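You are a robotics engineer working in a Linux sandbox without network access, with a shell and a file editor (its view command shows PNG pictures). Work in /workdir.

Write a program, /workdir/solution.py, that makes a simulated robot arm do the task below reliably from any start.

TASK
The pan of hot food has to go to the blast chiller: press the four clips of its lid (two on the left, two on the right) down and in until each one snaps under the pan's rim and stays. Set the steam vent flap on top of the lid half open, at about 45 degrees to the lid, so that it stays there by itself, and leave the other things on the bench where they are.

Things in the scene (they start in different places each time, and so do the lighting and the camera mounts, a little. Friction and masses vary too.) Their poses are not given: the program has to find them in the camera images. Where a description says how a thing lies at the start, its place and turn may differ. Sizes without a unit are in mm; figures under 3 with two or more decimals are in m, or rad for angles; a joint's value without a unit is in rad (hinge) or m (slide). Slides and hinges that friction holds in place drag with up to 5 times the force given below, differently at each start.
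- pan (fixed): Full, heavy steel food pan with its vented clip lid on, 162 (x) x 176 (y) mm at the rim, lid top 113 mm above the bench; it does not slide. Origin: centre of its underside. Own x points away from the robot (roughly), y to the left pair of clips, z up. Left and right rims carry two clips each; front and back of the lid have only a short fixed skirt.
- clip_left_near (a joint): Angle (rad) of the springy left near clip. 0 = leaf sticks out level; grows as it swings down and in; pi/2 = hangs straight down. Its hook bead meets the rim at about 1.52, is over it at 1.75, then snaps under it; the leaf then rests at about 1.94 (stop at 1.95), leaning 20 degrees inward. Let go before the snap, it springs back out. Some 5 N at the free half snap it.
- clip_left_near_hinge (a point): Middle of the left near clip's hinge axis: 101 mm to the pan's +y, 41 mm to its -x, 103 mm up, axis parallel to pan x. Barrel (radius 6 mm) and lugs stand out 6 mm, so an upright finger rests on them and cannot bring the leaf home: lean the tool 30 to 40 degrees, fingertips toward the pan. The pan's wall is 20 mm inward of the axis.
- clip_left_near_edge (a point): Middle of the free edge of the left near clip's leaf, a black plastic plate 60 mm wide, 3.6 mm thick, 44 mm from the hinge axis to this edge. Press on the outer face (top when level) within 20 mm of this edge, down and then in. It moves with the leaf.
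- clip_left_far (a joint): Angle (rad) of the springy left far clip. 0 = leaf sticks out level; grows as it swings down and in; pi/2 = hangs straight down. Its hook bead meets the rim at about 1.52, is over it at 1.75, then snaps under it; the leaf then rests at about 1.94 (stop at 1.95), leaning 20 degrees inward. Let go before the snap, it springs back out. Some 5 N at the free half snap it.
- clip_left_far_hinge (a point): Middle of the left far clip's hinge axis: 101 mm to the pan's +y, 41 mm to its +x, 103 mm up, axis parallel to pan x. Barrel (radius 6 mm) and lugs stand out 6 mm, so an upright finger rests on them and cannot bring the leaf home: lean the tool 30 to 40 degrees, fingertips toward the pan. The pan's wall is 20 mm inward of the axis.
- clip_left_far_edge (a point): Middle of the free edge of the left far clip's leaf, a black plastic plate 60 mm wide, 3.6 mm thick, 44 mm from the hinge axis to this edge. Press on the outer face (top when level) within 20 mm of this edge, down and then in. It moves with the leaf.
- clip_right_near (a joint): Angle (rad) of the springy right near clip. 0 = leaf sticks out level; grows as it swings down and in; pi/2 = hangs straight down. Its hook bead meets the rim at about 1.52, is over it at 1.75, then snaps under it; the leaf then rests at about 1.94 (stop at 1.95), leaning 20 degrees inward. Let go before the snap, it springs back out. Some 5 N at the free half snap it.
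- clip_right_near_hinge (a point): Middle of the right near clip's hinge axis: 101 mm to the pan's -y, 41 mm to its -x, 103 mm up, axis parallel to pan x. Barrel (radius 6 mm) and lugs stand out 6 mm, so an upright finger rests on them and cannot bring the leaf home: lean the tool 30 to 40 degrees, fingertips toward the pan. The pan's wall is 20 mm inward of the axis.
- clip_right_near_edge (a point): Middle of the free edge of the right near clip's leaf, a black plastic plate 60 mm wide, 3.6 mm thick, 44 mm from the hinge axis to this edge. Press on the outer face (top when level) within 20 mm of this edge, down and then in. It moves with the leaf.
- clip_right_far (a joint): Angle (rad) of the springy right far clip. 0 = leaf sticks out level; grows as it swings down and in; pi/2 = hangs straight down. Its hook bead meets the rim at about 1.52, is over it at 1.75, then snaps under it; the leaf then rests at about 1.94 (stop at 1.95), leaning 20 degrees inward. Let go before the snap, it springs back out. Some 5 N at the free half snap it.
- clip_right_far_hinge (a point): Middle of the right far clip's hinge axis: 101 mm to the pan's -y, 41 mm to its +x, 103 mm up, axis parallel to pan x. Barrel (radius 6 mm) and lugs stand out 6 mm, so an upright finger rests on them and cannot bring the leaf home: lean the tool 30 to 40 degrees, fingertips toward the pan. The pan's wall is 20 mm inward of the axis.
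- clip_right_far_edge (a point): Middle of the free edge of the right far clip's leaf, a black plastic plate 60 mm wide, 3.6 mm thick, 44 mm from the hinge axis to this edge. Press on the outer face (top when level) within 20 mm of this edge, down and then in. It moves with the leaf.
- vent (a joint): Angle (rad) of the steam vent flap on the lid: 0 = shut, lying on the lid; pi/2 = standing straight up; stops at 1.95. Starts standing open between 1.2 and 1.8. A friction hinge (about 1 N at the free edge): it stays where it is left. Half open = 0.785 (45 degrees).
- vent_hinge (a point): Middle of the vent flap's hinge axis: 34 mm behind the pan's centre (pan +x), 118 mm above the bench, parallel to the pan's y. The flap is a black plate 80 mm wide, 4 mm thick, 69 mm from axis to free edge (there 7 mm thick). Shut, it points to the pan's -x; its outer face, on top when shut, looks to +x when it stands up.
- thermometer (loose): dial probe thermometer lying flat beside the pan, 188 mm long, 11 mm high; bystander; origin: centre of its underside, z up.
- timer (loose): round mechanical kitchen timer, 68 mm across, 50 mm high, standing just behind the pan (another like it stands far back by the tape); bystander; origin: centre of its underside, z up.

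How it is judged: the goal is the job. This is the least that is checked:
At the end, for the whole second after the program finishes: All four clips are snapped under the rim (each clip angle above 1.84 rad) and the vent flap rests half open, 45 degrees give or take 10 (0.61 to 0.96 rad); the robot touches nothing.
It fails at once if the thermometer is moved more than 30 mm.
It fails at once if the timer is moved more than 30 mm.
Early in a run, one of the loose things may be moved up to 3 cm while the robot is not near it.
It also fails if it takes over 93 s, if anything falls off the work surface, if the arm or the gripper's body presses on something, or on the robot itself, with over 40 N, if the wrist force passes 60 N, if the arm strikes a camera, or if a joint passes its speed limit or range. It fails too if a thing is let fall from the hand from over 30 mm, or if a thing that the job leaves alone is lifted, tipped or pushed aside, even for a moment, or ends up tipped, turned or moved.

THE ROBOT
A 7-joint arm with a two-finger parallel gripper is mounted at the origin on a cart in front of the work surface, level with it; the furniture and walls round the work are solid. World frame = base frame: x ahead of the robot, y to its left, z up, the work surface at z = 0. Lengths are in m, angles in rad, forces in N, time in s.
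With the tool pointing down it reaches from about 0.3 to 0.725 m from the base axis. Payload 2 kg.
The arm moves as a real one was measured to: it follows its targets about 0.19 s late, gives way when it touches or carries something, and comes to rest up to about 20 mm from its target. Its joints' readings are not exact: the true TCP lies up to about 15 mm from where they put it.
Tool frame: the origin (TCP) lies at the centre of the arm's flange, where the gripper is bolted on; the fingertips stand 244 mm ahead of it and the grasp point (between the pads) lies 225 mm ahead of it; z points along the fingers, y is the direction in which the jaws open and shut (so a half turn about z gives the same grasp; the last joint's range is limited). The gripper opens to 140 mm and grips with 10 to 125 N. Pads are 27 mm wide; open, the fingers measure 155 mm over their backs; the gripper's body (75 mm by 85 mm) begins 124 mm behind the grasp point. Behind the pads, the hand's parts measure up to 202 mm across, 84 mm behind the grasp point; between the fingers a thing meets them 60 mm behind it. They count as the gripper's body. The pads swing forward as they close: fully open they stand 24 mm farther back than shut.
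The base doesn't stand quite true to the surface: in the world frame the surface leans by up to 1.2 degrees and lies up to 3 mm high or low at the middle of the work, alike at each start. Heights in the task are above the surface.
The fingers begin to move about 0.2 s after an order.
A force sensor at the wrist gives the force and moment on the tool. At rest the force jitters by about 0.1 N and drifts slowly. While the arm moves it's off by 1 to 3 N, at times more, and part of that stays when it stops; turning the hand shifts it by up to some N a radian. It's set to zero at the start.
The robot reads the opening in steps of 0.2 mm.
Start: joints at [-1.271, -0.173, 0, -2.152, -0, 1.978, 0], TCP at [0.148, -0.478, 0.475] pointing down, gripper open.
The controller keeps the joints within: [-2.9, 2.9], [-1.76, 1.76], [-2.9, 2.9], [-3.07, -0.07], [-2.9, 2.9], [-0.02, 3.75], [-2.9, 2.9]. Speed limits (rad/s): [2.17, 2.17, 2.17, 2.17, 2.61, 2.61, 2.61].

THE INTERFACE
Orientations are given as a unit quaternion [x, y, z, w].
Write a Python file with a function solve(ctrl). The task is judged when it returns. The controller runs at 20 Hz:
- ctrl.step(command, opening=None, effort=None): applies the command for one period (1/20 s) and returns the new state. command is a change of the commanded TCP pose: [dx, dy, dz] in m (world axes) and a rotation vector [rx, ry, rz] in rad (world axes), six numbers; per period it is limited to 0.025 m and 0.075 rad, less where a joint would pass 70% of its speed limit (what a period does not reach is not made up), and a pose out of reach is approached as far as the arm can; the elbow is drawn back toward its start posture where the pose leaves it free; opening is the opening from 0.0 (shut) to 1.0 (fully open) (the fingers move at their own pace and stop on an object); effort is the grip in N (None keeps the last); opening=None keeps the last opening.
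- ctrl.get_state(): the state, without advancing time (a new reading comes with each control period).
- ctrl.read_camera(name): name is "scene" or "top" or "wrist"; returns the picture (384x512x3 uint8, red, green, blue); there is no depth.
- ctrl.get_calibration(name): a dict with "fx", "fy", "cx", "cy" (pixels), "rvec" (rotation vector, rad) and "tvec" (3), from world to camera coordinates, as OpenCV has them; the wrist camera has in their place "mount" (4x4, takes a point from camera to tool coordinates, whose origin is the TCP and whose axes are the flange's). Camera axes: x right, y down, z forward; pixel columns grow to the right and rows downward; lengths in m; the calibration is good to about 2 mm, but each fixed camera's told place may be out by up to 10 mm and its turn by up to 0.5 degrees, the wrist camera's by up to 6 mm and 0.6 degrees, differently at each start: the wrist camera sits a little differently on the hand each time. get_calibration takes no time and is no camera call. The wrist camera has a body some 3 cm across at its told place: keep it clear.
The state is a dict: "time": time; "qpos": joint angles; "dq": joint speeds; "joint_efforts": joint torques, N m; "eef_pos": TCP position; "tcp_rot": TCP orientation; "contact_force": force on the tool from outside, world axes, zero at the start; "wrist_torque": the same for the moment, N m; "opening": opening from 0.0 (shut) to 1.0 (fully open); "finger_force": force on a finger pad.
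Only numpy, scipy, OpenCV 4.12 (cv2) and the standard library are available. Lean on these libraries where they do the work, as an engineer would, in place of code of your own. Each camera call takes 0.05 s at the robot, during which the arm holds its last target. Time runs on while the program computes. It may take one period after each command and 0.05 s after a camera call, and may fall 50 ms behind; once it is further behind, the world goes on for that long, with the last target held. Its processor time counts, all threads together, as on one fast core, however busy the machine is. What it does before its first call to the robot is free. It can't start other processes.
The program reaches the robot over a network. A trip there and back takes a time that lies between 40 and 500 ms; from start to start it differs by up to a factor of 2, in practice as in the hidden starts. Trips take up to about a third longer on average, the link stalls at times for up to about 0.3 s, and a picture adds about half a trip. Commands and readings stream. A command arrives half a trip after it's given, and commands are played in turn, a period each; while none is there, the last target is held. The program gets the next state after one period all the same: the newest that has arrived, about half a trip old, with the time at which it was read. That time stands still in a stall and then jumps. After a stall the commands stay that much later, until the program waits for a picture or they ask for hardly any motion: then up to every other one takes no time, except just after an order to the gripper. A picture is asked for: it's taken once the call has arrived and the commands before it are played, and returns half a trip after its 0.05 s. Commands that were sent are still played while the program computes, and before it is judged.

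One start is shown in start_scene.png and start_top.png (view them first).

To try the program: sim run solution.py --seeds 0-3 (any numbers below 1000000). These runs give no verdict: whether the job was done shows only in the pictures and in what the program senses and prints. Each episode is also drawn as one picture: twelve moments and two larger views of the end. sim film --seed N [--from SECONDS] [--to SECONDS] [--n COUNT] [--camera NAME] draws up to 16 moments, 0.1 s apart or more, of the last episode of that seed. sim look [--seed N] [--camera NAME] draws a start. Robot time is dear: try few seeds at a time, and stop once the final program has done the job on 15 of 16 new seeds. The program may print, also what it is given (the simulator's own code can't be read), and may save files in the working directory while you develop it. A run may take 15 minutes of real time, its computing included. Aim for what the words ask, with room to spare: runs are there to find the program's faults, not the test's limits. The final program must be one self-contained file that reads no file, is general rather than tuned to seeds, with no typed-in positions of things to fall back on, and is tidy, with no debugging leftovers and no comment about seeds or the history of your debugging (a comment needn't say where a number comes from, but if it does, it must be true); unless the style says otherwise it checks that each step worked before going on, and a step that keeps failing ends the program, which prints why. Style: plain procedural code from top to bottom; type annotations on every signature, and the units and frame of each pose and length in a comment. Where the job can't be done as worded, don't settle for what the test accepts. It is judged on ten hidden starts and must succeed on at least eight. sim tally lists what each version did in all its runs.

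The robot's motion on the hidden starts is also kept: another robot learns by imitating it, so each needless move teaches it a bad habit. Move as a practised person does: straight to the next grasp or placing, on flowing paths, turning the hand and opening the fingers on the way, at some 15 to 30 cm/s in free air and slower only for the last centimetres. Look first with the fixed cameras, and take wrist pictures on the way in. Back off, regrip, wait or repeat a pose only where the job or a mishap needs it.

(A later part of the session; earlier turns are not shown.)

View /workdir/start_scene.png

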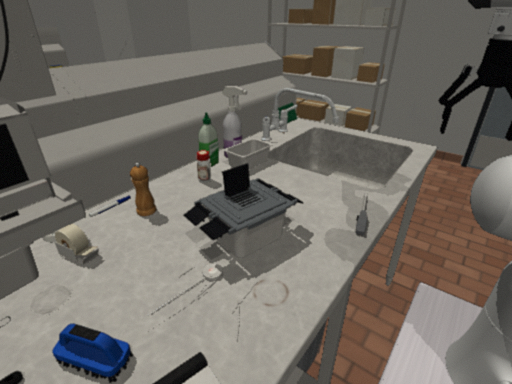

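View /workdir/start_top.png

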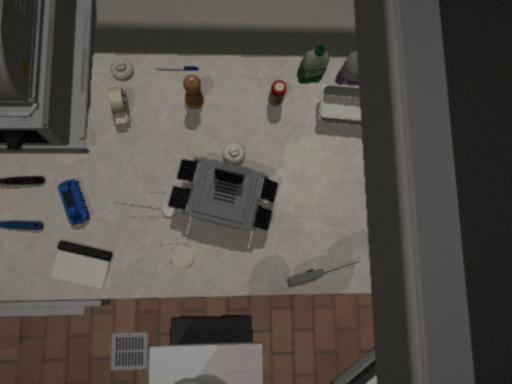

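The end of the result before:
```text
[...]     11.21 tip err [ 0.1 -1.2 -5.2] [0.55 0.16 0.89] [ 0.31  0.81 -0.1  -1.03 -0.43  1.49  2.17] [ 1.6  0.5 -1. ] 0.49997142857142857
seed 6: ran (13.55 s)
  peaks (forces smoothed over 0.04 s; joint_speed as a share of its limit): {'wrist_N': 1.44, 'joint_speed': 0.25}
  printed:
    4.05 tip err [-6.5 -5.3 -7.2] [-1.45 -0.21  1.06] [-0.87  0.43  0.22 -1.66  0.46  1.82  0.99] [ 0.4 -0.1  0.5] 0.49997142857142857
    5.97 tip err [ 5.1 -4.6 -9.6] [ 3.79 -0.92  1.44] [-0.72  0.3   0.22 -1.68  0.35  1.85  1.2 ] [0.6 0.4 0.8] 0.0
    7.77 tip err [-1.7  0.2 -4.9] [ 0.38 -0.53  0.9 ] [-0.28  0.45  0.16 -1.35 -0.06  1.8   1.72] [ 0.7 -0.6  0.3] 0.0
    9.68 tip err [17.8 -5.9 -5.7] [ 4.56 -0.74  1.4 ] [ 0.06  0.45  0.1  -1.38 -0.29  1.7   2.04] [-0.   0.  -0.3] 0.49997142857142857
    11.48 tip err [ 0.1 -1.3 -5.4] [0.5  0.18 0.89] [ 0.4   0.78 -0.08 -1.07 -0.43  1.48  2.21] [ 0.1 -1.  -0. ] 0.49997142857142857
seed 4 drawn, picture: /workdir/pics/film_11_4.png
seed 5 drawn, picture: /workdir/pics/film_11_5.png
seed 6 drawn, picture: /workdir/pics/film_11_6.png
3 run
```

```bash
cd /workdir; cat > t.py <<'E'
from base import *
import glob
rows=[]
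for f in sorted(glob.glob('d/ex*')):
  L=pickle.load(open(f,'rb'))
  rows.append(np.hstack([p[2] for p in L['pics'] if p[1]=='wrist']))
  print([(round(p[3]['time'],2),round(p[4]['time'],2)) for p in L['pics']])
cv2.imwrite('a.png',np.vstack(rows)[...,::-1])
L=pickle.load(open(sorted(glob.glob('d/ex*'))[1],'rb'))
w=[p[2] for p in L['pics'] if p[1]=='wrist']
cv2.imwrite('b.png',cv2.resize(np.hstack(w[1:3]),None,fx=2,fy=2,interpolation=cv2.INTER_CUBIC)[...,::-1])
E
python3 t.py
```

View /workdir/a.png

View /workdir/b.png

View /workdir/pics/film_11_5.png

```text
[(0.0, 0.16), (0.16, 0.36), (0.36, 0.57), (3.97, 4.18), (4.18, 4.39), (4.39, 4.59), (7.59, 7.8), (7.8, 8.01), (8.01, 8.21), (11.21, 11.43), (11.43, 11.62), (11.62, 11.83)]
[(0.0, 0.17), (0.17, 0.41), (0.41, 0.65), (4.05, 4.29), (4.29, 4.53), (4.53, 4.77), (7.77, 8.0), (8.0, 8.24), (8.24, 8.47), (11.47, 11.72), (11.72, 11.96), (11.96, 12.19)]
[(0.0, 0.19), (0.19, 0.45), (0.45, 0.71), (3.97, 4.47), (4.47, 4.73), (4.73, 4.99), (7.99, 8.25), (8.25, 8.51), (8.51, 8.77), (11.77, 12.03), (12.03, 12.28), (12.28, 12.54)]
```

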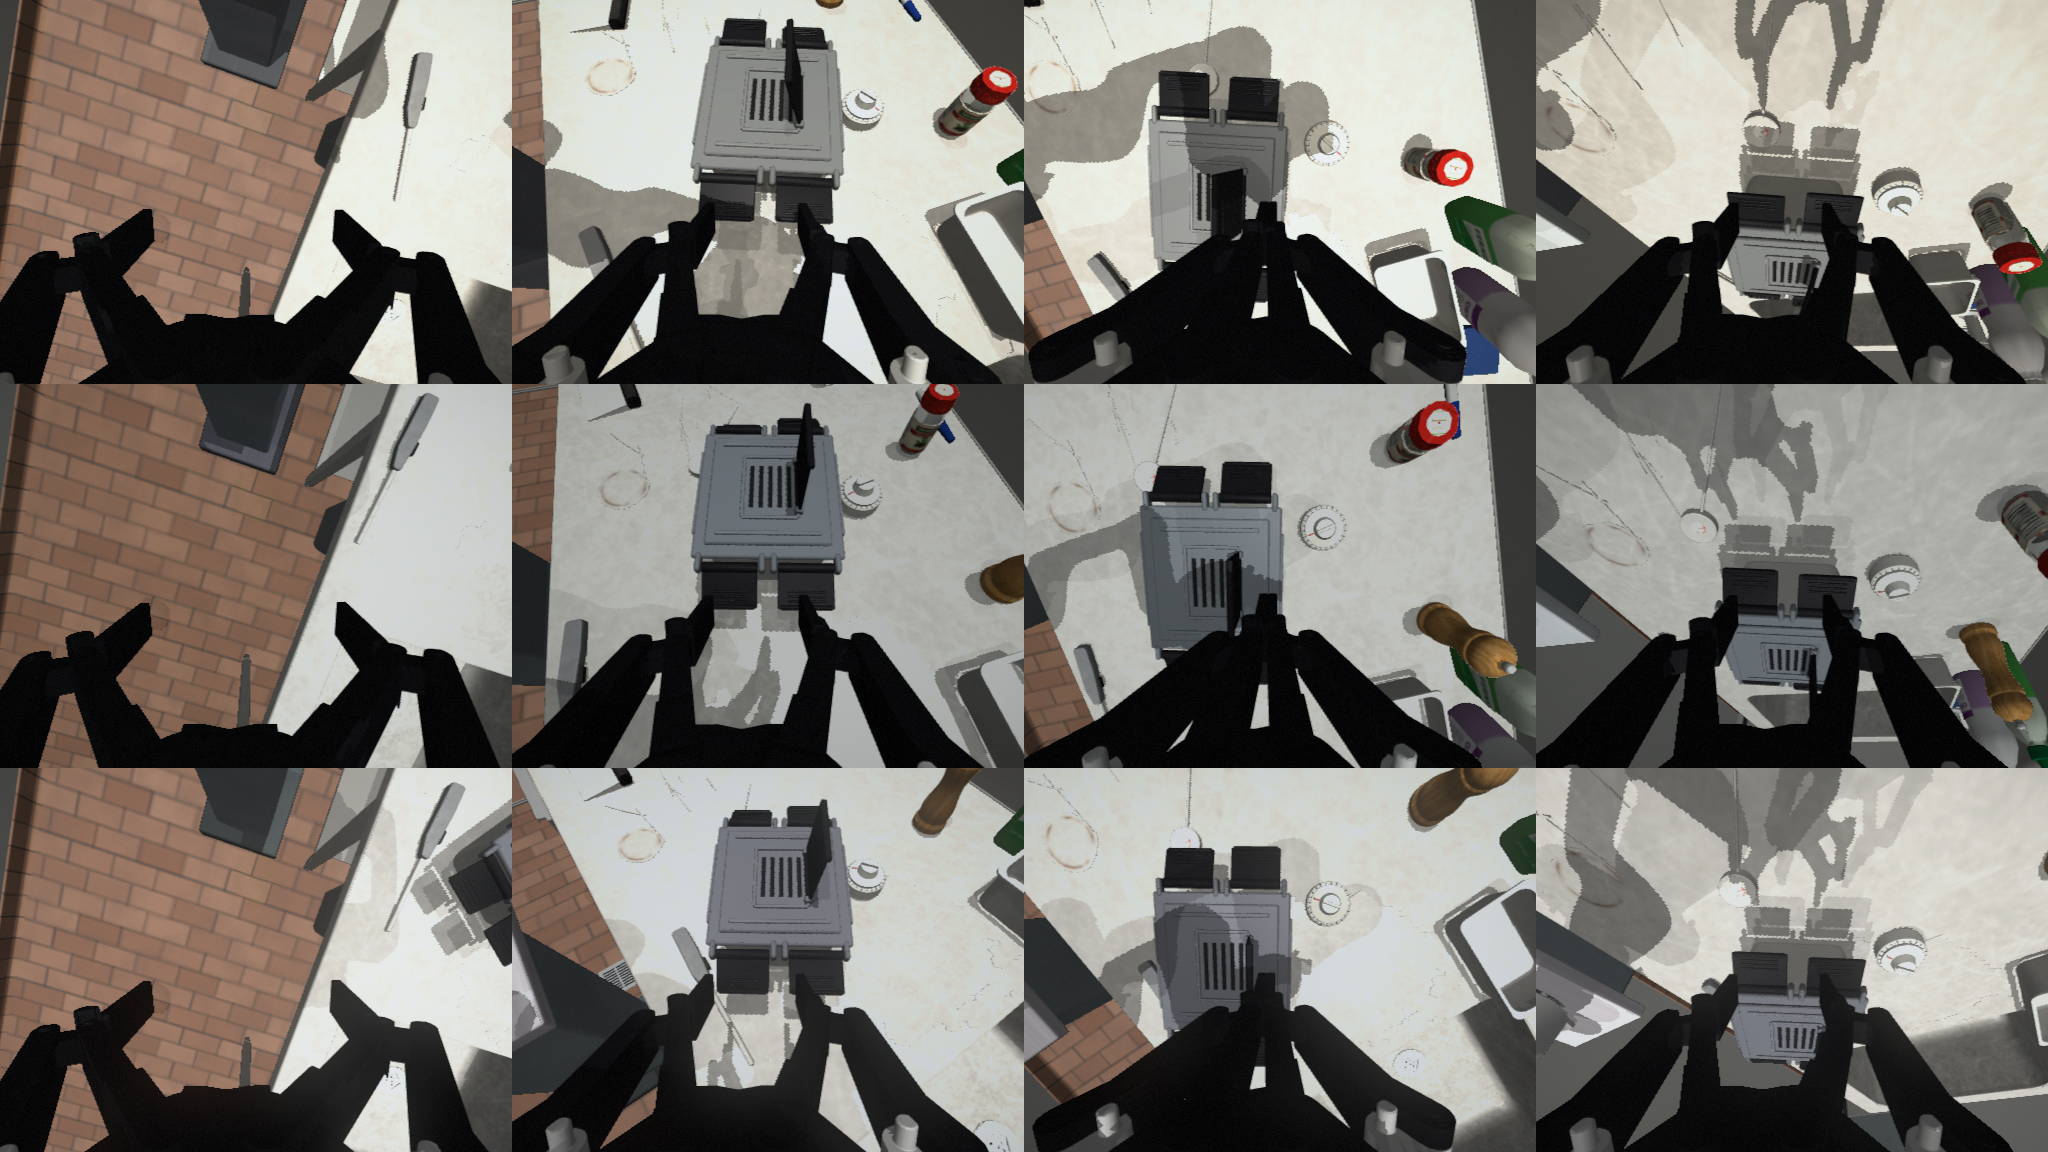

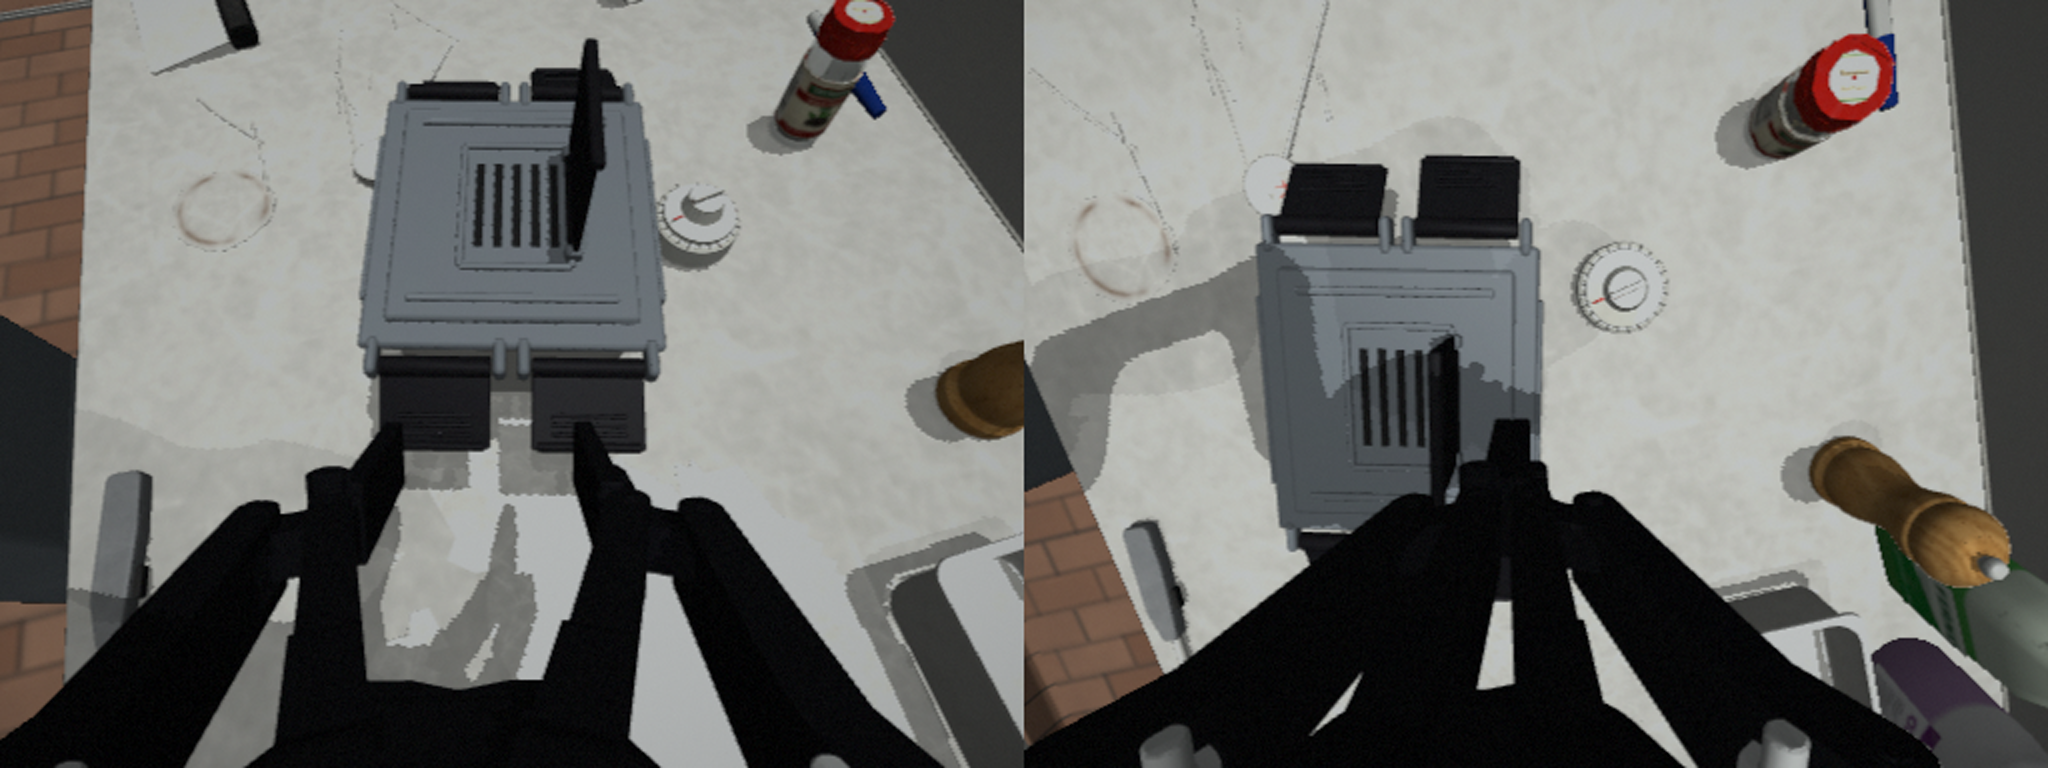

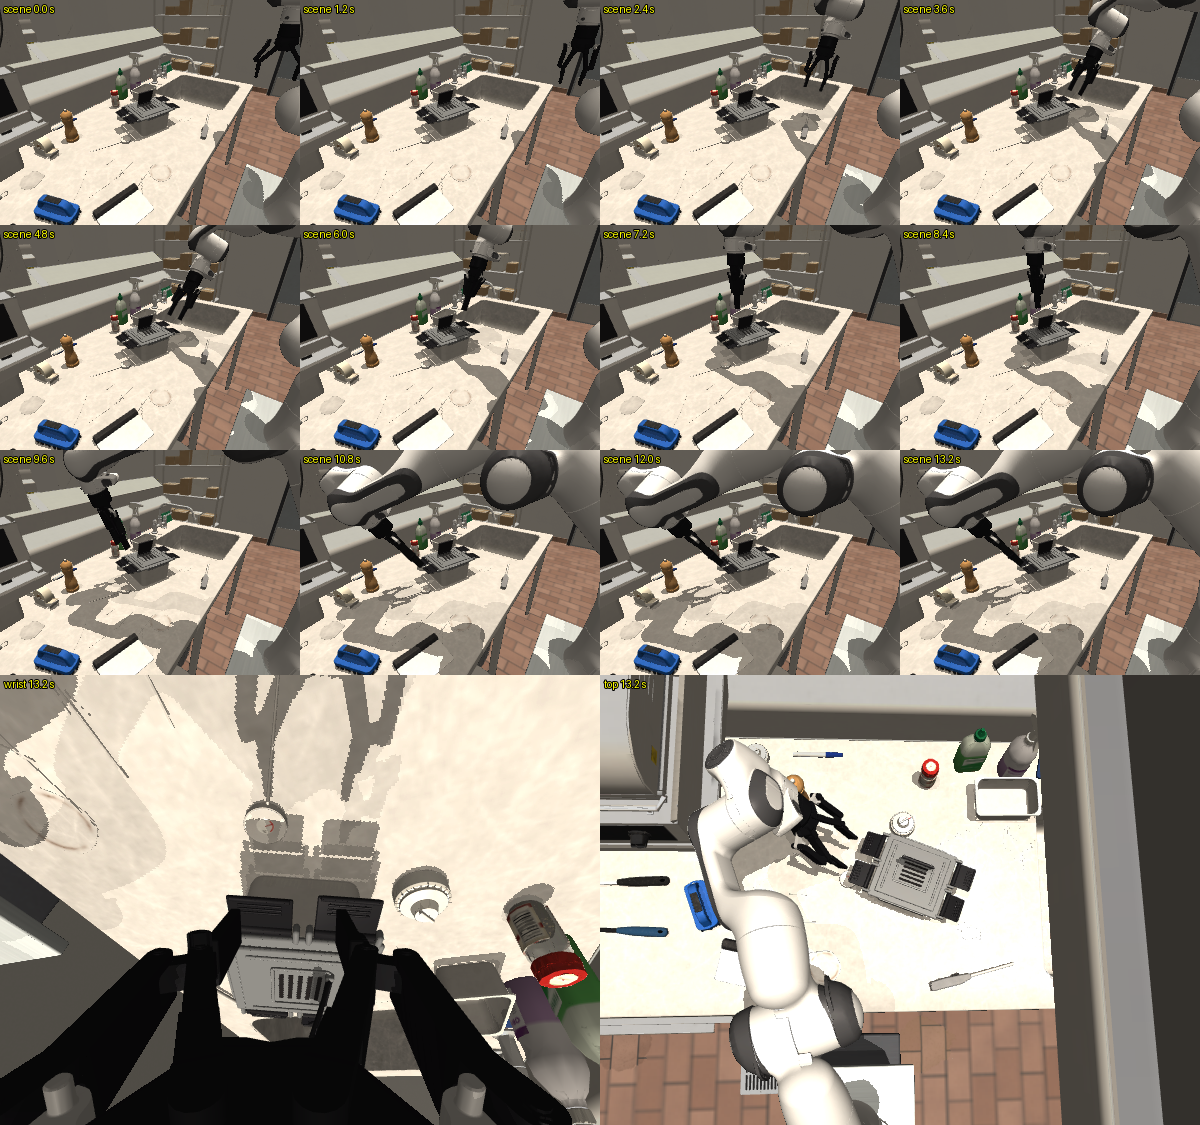

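```bash
cd /workdir; time (for s in $(seq 100 159); do sim look --seed $s --camera top >/dev/null; done); ls pics | head -5; cat > t.py <<'E'
from base import *
import glob
D=pickle.load(open(sorted(glob.glob('d/cap*'))[3],'rb'))
out=[]
for f in sorted(glob.glob('pics/look_1??*')):
  im=cv2.imread(f)[...,::-1]
  out.append(coarse(im,D['top_c']))
out=np.array(out);np.save('d/poses.npy',out);out[:,3]*=57.3
print(out[np.argsort(out[:,3])].round(2))
E
python3 t.py
```

```bash
cd /workdir; cat > t2.py <<'E'
from base import *
import glob
F=sorted(glob.glob('d/ex*'))
o=[];o2=[]
for f in F:
  L=pickle.load(open(f,'rb'))
  w=[p[2] for p in L['pics'] if p[1]=='wrist']
  o.append(cv2.resize((255*(w[1][10:250,170:350]/255)**.6).astype(np.uint8),None,fx=3.75,fy=3.75,interpolation=cv2.INTER_CUBIC))
  o2.append(cv2.resize((255*(w[0][190:290,110:380]/255)**.5).astype(np.uint8),None,fx=2.5,fy=2.5,interpolation=cv2.INTER_CUBIC))
cv2.imwrite('a.png',np.vstack([np.hstack(o),np.hstack(o2)])[...,::-1])
E
python3 t2.py
```

View /workdir/a.png

```text
film_11_4.png
film_11_5.png
film_11_6.png
look_1.png
look_10.png
[[ 8.6e-01  4.8e-01 -1.0e-01 -2.4e+01]
 [ 8.3e-01  4.6e-01 -1.2e-01 -1.6e+01]
 [ 8.5e-01  4.4e-01 -1.7e-01 -1.2e+01]
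 [ 8.5e-01  4.5e-01 -2.8e-01 -1.2e+01]
 [ 8.1e-01  5.7e-01 -2.4e-01 -1.2e+01]
 [ 8.8e-01  5.4e-01 -2.3e-01 -8.0e+00]
 [ 8.8e-01  5.6e-01 -1.2e-01 -8.0e+00]
 [ 8.6e-01  4.8e-01 -1.7e-01  4.0e+00]
 [ 8.6e-01  4.4e-01 -3.0e-01  8.0e+00]
 [ 8.3e-01  5.3e-01 -6.0e-02  1.2e+01]
 [ 4.9e-01  5.9e-01 -3.0e-02  6.0e+01]]

real	1m59.923s
user	0m1.380s
sys	0m0.258s
```

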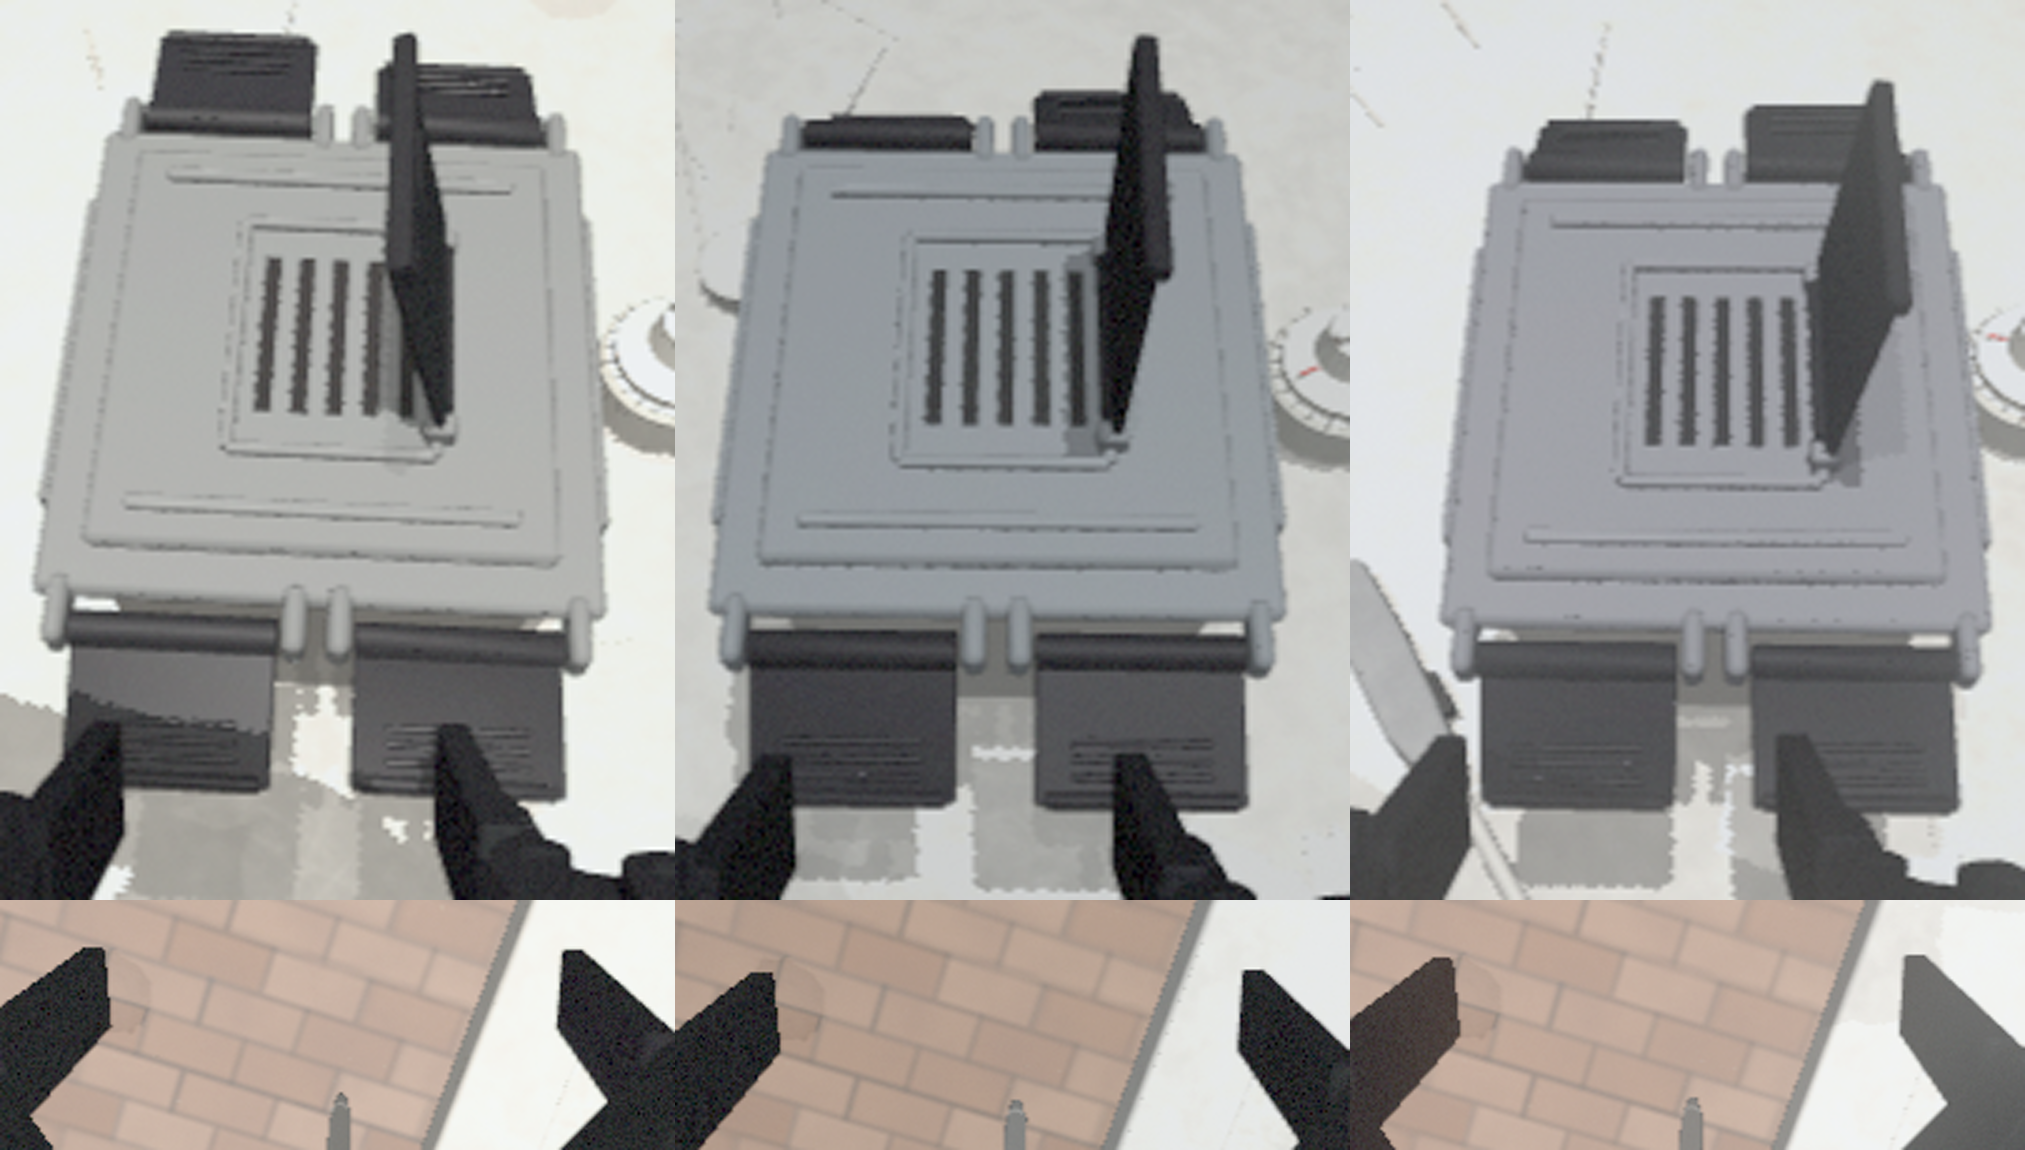

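```bash
cd /workdir; ls pics | wc -l; cat > t.py <<'E'
from base import *
import glob
D=pickle.load(open(sorted(glob.glob('d/cap*'))[3],'rb'))
np.set_printoptions(suppress=True)
out=[]
for f in sorted(glob.glob('pics/look_*')):
  k=int(f[10:-4])
  if k<=3: continue
  im=cv2.imread(f)[...,::-1]
  out.append(coarse(im,D['top_c'])+(k,))
out=np.array(out);np.save('d/poses.npy',out);out[:,3]*=57.3
print(out[np.argsort(out[:,3])].round(2))
E
python3 t.py; ls -t pics | head -3
```

```text
66
[[  0.81   0.47  -0.19 -40.    35.  ]
 [  0.87   0.47  -0.3  -40.    60.  ]
 [  0.82   0.47  -0.17 -40.    58.  ]
 [  0.78   0.42  -0.18 -36.    43.  ]
 [  0.8    0.54  -0.21 -32.     6.  ]
 [  0.84   0.57  -0.16 -28.    23.  ]
 [  0.9    0.48  -0.16 -28.    47.  ]
 [  0.78   0.44  -0.2  -24.    27.  ]
 [  0.8    0.55  -0.26 -24.    34.  ]
 [  0.85   0.49  -0.02 -24.    45.  ]
 [  0.83   0.5   -0.15 -24.     8.  ]
 [  0.86   0.48  -0.1  -24.    12.  ]
 [  0.88   0.57  -0.24 -20.    49.  ]
 [  0.87   0.47  -0.19 -20.    37.  ]
 [  0.66   0.42  -0.2  -20.    50.  ]
 [  0.81   0.51  -0.18 -16.    21.  ]
 [  0.89   0.52  -0.07 -16.    29.  ]
 [  0.83   0.46  -0.12 -16.    10.  ]
 [  0.84   0.48  -0.09 -16.    44.  ]
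 [  0.81   0.57  -0.24 -12.    18.  ]
 [  0.85   0.57  -0.17 -12.    62.  ]
 [  0.89   0.54  -0.3  -12.    41.  ]
 [  0.82   0.44  -0.16 -12.     5.  ]
 [  0.87   0.5   -0.04 -12.    54.  ]
 [  0.85   0.44  -0.17 -12.    13.  ]
 [  0.85   0.48  -0.22 -12.    25.  ]
 [  0.85   0.5   -0.3  -12.    39.  ]
 [  0.84   0.45  -0.11 -12.    40.  ]
 [  0.85   0.45  -0.28 -12.    17.  ]
 [  0.89   0.61  -0.12  -8.    32.  ]
 [  0.88   0.56  -0.12  -8.    16.  ]
 [  0.88   0.54  -0.23  -8.    19.  ]
 [  0.89   0.54  -0.22  -8.    56.  ]
 [  0.78   0.55  -0.08  -4.    55.  ]
 [  0.89   0.52  -0.06  -4.    63.  ]
 [  0.84   0.51  -0.14  -4.    57.  ]
 [  0.84   0.56  -0.1   -4.    30.  ]
 [  0.82   0.64  -0.08  -4.    26.  ]
 [  0.84   0.5   -0.16  -4.    61.  ]
 [  0.86   0.52  -0.03  -4.    51.  ]
 [  0.85   0.52  -0.15   0.    48.  ]
 [  0.84   0.53  -0.24   0.    53.  ]
 [  0.83   0.54  -0.12   0.     4.  ]
 [  0.83   0.62  -0.06   0.    28.  ]
 [  0.86   0.48  -0.17   4.    11.  ]
 [  0.88   0.48   0.02   4.    22.  ]
 [  0.87   0.51  -0.2    4.    31.  ]
 [  0.81   0.56  -0.17   4.    33.  ]
 [  0.81   0.47  -0.28   4.    38.  ]
 [  0.86   0.44  -0.3    8.    15.  ]
 [  0.82   0.49  -0.2    8.    52.  ]
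 [  0.87   0.55  -0.16   8.     7.  ]
 [  0.82   0.5   -0.17  12.    24.  ]
 [  0.83   0.53  -0.06  12.    14.  ]
 [  0.88   0.6   -0.07  16.    59.  ]
 [  0.87   0.49  -0.18  20.    20.  ]
 [  0.82   0.58  -0.13  20.    36.  ]
 [  0.91   0.56  -0.07  20.    42.  ]
 [  0.87   0.5   -0.07  20.     9.  ]
 [  0.91   0.52  -0.18  24.    46.  ]]
look_63.png
look_62.png
look_61.png
```

```bash
cd /workdir; cat > ik.py <<'E'
import numpy as np,cv2
from scipy.spatial.transform import Rotation as R
from scipy.optimize import least_squares
np.set_printoptions(suppress=True,precision=2)
DH=[(0,.333,0),(0,0,-np.pi/2),(0,.316,np.pi/2),(.0825,0,np.pi/2),(-.0825,.384,-np.pi/2),(0,0,np.pi/2),(.088,.107,np.pi/2)]
def fk(q):
    T=np.eye(4)
    for (a,d,al),t in zip(DH,q):
        c,s,ca,sa=np.cos(t),np.sin(t),np.cos(al),np.sin(al)
        T=T@np.array([[c,-s,0,a],[s*ca,c*ca,-sa,-d*sa],[s*sa,c*sa,ca,d*ca],[0,0,0,1]])
    return T
q0=np.array([-1.271,-0.173,0,-2.152,0,1.978,0]);print(fk(q0))
lo=[-2.9,-1.76,-2.9,-3.07,-2.9,-.02,-2.9];hi=[2.9,1.76,2.9,-.47,2.9,3.75,2.9]
down=R.from_matrix(np.array([[0,-1,0],[-1,0,0],[0,0,-1]]).T)
P=np.load('d/poses.npy')[:,1:4].tolist()+[[.532,-.148,.489],[.616,-.152,-.349],[.62,-.15,.45],[.62,-.15,-.55],[.64,-.05,-.4]]
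for x,y,yaw in P:
    o=[]
    for tip,t in(([0,-.16,.15],33),([0,.15,.15],-33)):
        Y=R.from_euler('z',yaw);r=Y*R.from_euler('x',np.radians(t))*down;p=np.array([x,y,0])+Y.apply(tip)-r.apply([0,0,.24])
        def f(q):
            T=fk(q);return np.r_[T[:3,3]-p,(R.from_matrix(T[:3,:3])*r.inv()).as_rotvec()*.3,q[2]*.002]
        s=least_squares(f,[0,.4,0,-1.6,0,1.8,1.5],bounds=(lo,hi));o.append((s.x,np.abs(s.fun[:6]).max()))
    if max(a[0][3] for a in o)>-1.25 or max(a[0][6] for a in o)>2.4: print(np.array([x,y,yaw*57.3]),*[(a[0].round(2).tolist(),round(a[1]*1000,1)) for a in o])
cv2.imwrite('a.png',np.hstack([cv2.imread(f'pics/look_{k}.png') for k in(50,43,27,55)]))
E
python3 ik.py
```

View /workdir/a.png

```text
[[ 0.3  -0.96 -0.    0.15]
 [-0.96 -0.3   0.   -0.48]
 [-0.    0.   -1.    0.47]
 [ 0.    0.    0.    1.  ]]
[  0.48  -0.1  -24.  ] ([-0.86, 0.07, -0.0, -2.16, 0.55, 1.91, 0.86], np.float64(0.0)) ([0.32, 0.4, -0.0, -1.67, -0.42, 1.66, 2.44], np.float64(0.0))
[ 0.44 -0.3   8.  ] ([-1.03, 1.13, 0.34, -0.47, 0.02, 1.13, 0.63], np.float64(18.1)) ([-0.01, -0.32, -0.0, -2.64, -0.77, 2.25, 1.94], np.float64(0.0))
[  0.45  -0.28 -12.  ] ([-1.03, 0.67, -0.0, -1.25, 0.38, 1.48, 0.7], np.float64(0.0)) ([0.05, 0.02, -0.0, -2.23, -0.62, 2.01, 2.17], np.float64(0.0))
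[  0.57  -0.24 -12.  ] ([-0.87, 0.81, -0.0, -1.02, 0.45, 1.46, 0.88], np.float64(0.0)) ([0.13, 0.37, -0.0, -1.75, -0.57, 1.86, 2.15], np.float64(0.0))
[ 0.54 -0.23 -8.  ] ([-0.87, 0.77, -0.0, -1.08, 0.42, 1.45, 0.8], np.float64(0.0)) ([0.15, 0.22, -0.0, -1.97, -0.59, 1.94, 2.15], np.float64(0.0))
[ 0.49 -0.18 20.  ] ([-0.81, 1.13, 0.33, -0.47, 0.04, 1.11, 0.64], np.float64(7.5)) ([0.26, -0.32, 0.0, -2.64, -0.75, 2.22, 1.97], np.float64(0.0))
[  0.57  -0.16 -28.  ] ([-0.83, 0.29, -0.0, -1.86, 0.57, 1.89, 0.97], np.float64(0.0)) ([0.19, 0.71, -0.0, -1.19, -0.44, 1.52, 2.31], np.float64(0.0))
[ 0.5  -0.17 12.  ] ([-0.74, 0.89, -0.0, -0.86, 0.34, 1.28, 0.64], np.float64(0.0)) ([0.29, -0.15, 0.0, -2.44, -0.69, 2.12, 2.08], np.float64(0.0))
[ 0.64 -0.08 -4.  ] ([-0.61, 0.75, -0.0, -1.13, 0.49, 1.56, 0.96], np.float64(0.0)) ([0.36, 0.59, 0.0, -1.4, -0.52, 1.71, 2.15], np.float64(0.0))
[ 0.62 -0.06  0.  ] ([-0.58, 0.69, -0.0, -1.23, 0.47, 1.57, 0.9], np.float64(0.0)) ([0.42, 0.47, 0.0, -1.59, -0.53, 1.77, 2.18], np.float64(0.0))
[ 0.51 -0.2   4.  ] ([-0.8, 0.85, -0.0, -0.94, 0.37, 1.34, 0.7], np.float64(0.0)) ([0.23, -0.01, 0.0, -2.28, -0.66, 2.06, 2.11], np.float64(0.0))
[ 0.56 -0.17  4.  ] ([-0.74, 1.06, -0.0, -0.58, 0.41, 1.22, 0.82], np.float64(0.0)) ([0.26, 0.15, 0.0, -2.08, -0.63, 2.01, 2.1], np.float64(0.0))
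[  0.47  -0.19 -40.  ] ([-1.04, 0.02, -0.0, -2.23, 0.59, 1.97, 0.92], np.float64(0.0)) ([0.1, 0.53, -0.0, -1.48, -0.39, 1.57, 2.45], np.float64(0.0))
[ 0.58 -0.13 20.  ] ([-0.71, 1.15, 0.42, -0.47, 0.01, 1.21, 0.78], np.float64(32.5)) ([0.32, -0.03, 0.0, -2.32, -0.72, 2.17, 1.99], np.float64(0.0))
[ 0.47 -0.28  4.  ] ([-1.03, 1.14, 0.38, -0.47, 0.03, 1.15, 0.73], np.float64(13.1)) ([0.05, -0.16, -0.0, -2.47, -0.73, 2.18, 2.01], np.float64(0.0))
[  0.5  -0.3 -12. ] ([-0.98, 0.88, -0.0, -0.9, 0.41, 1.37, 0.8], np.float64(0.0)) ([0.03, 0.18, -0.0, -2.04, -0.62, 1.98, 2.13], np.float64(0.0))
[  0.54  -0.3  -12.  ] ([-1.03, 1.13, 0.29, -0.47, 0.2, 1.23, 0.95], np.float64(1.4)) ([0.03, 0.28, -0.0, -1.9, -0.61, 1.95, 2.1], np.float64(0.0))
[ 0.56 -0.07 20.  ] ([-0.65, 1.13, 0.37, -0.47, 0.08, 1.17, 0.82], np.float64(4.5)) ([0.45, 0.0, 0.0, -2.27, -0.68, 2.09, 2.07], np.float64(0.0))
[  0.42  -0.18 -36.  ] ([-1.11, -0.0, -0.0, -2.25, 0.54, 1.9, 0.82], np.float64(0.0)) ([0.14, 0.31, -0.0, -1.81, -0.41, 1.69, 2.47], np.float64(0.0))
[  0.49  -0.02 -24.  ] ([-0.73, -0.09, -0.0, -2.36, 0.61, 2.0, 0.93], np.float64(0.0)) ([0.44, 0.52, -0.0, -1.48, -0.36, 1.55, 2.51], np.float64(0.0))
[ 0.52 -0.18 24.  ] ([-0.75, 1.14, 0.35, -0.47, 0.01, 1.16, 0.63], np.float64(31.6)) ([0.23, -0.28, 0.0, -2.6, -0.78, 2.28, 1.91], np.float64(0.0))
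[ 0.49 -0.2   8.  ] ([-0.8, 0.91, 0.0, -0.84, 0.34, 1.27, 0.65], np.float64(0.0)) ([0.22, -0.13, 0.0, -2.42, -0.69, 2.12, 2.08], np.float64(0.0))
[ 0.53 -0.24  0.  ] ([-0.96, 1.14, 0.36, -0.47, 0.1, 1.19, 0.86], np.float64(3.1)) ([0.14, 0.07, -0.0, -2.18, -0.66, 2.06, 2.08], np.float64(0.0))
[ 0.54 -0.22 -8.  ] ([-0.87, 0.76, -0.0, -1.11, 0.42, 1.47, 0.8], np.float64(0.0)) ([0.16, 0.22, -0.0, -1.96, -0.59, 1.93, 2.16], np.float64(0.0))
[  0.47  -0.17 -40.  ] ([-1.01, -0.03, -0.0, -2.3, 0.6, 1.99, 0.93], np.float64(0.0)) ([0.13, 0.54, -0.0, -1.46, -0.38, 1.55, 2.48], np.float64(0.0))
[ 0.6  -0.07 16.  ] ([-0.66, 1.15, 0.44, -0.47, 0.04, 1.22, 0.91], np.float64(9.9)) ([0.43, 0.15, 0.0, -2.08, -0.65, 2.03, 2.08], np.float64(0.0))
[ 0.55 -0.16  8.  ] ([-0.72, 1.07, -0.0, -0.56, 0.39, 1.19, 0.77], np.float64(0.0)) ([0.28, 0.05, 0.0, -2.21, -0.66, 2.06, 2.09], np.float64(0.0))
[ 0.5  -0.07 20.  ] ([-0.57, 0.71, -0.0, -1.17, 0.34, 1.41, 0.62], np.float64(0.0)) ([0.52, -0.14, 0.0, -2.43, -0.66, 2.08, 2.13], np.float64(0.0))
[ 0.53 -0.15 28.02] ([-0.69, 1.14, 0.35, -0.47, 0.01, 1.16, 0.62], np.float64(33.2)) ([0.28, -0.29, 0.0, -2.62, -0.78, 2.28, 1.91], np.float64(0.0))
[  0.62  -0.15 -20.  ] ([-0.76, 0.51, 0.0, -1.53, 0.53, 1.76, 0.99], np.float64(0.0)) ([0.23, 0.75, -0.0, -1.12, -0.48, 1.54, 2.21], np.float64(0.0))
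[ 0.62 -0.15 25.79] ([-0.66, 1.16, 0.39, -0.47, 0.0, 1.29, 0.71], np.float64(80.0)) ([0.24, -0.02, 0.0, -2.32, -0.77, 2.27, 1.88], np.float64(0.0))
[  0.62  -0.15 -31.52] ([-0.77, 0.32, -0.0, -1.84, 0.61, 1.94, 1.06], np.float64(0.0)) ([0.32, 1.16, -0.48, -0.47, -0.03, 1.27, 2.15], np.float64(16.3))
[  0.64  -0.05 -22.92] ([-0.61, 0.32, -0.0, -1.84, 0.61, 1.95, 1.07], np.float64(0.0)) ([0.47, 1.16, -0.49, -0.47, -0.03, 1.27, 2.15], np.float64(20.3))
```

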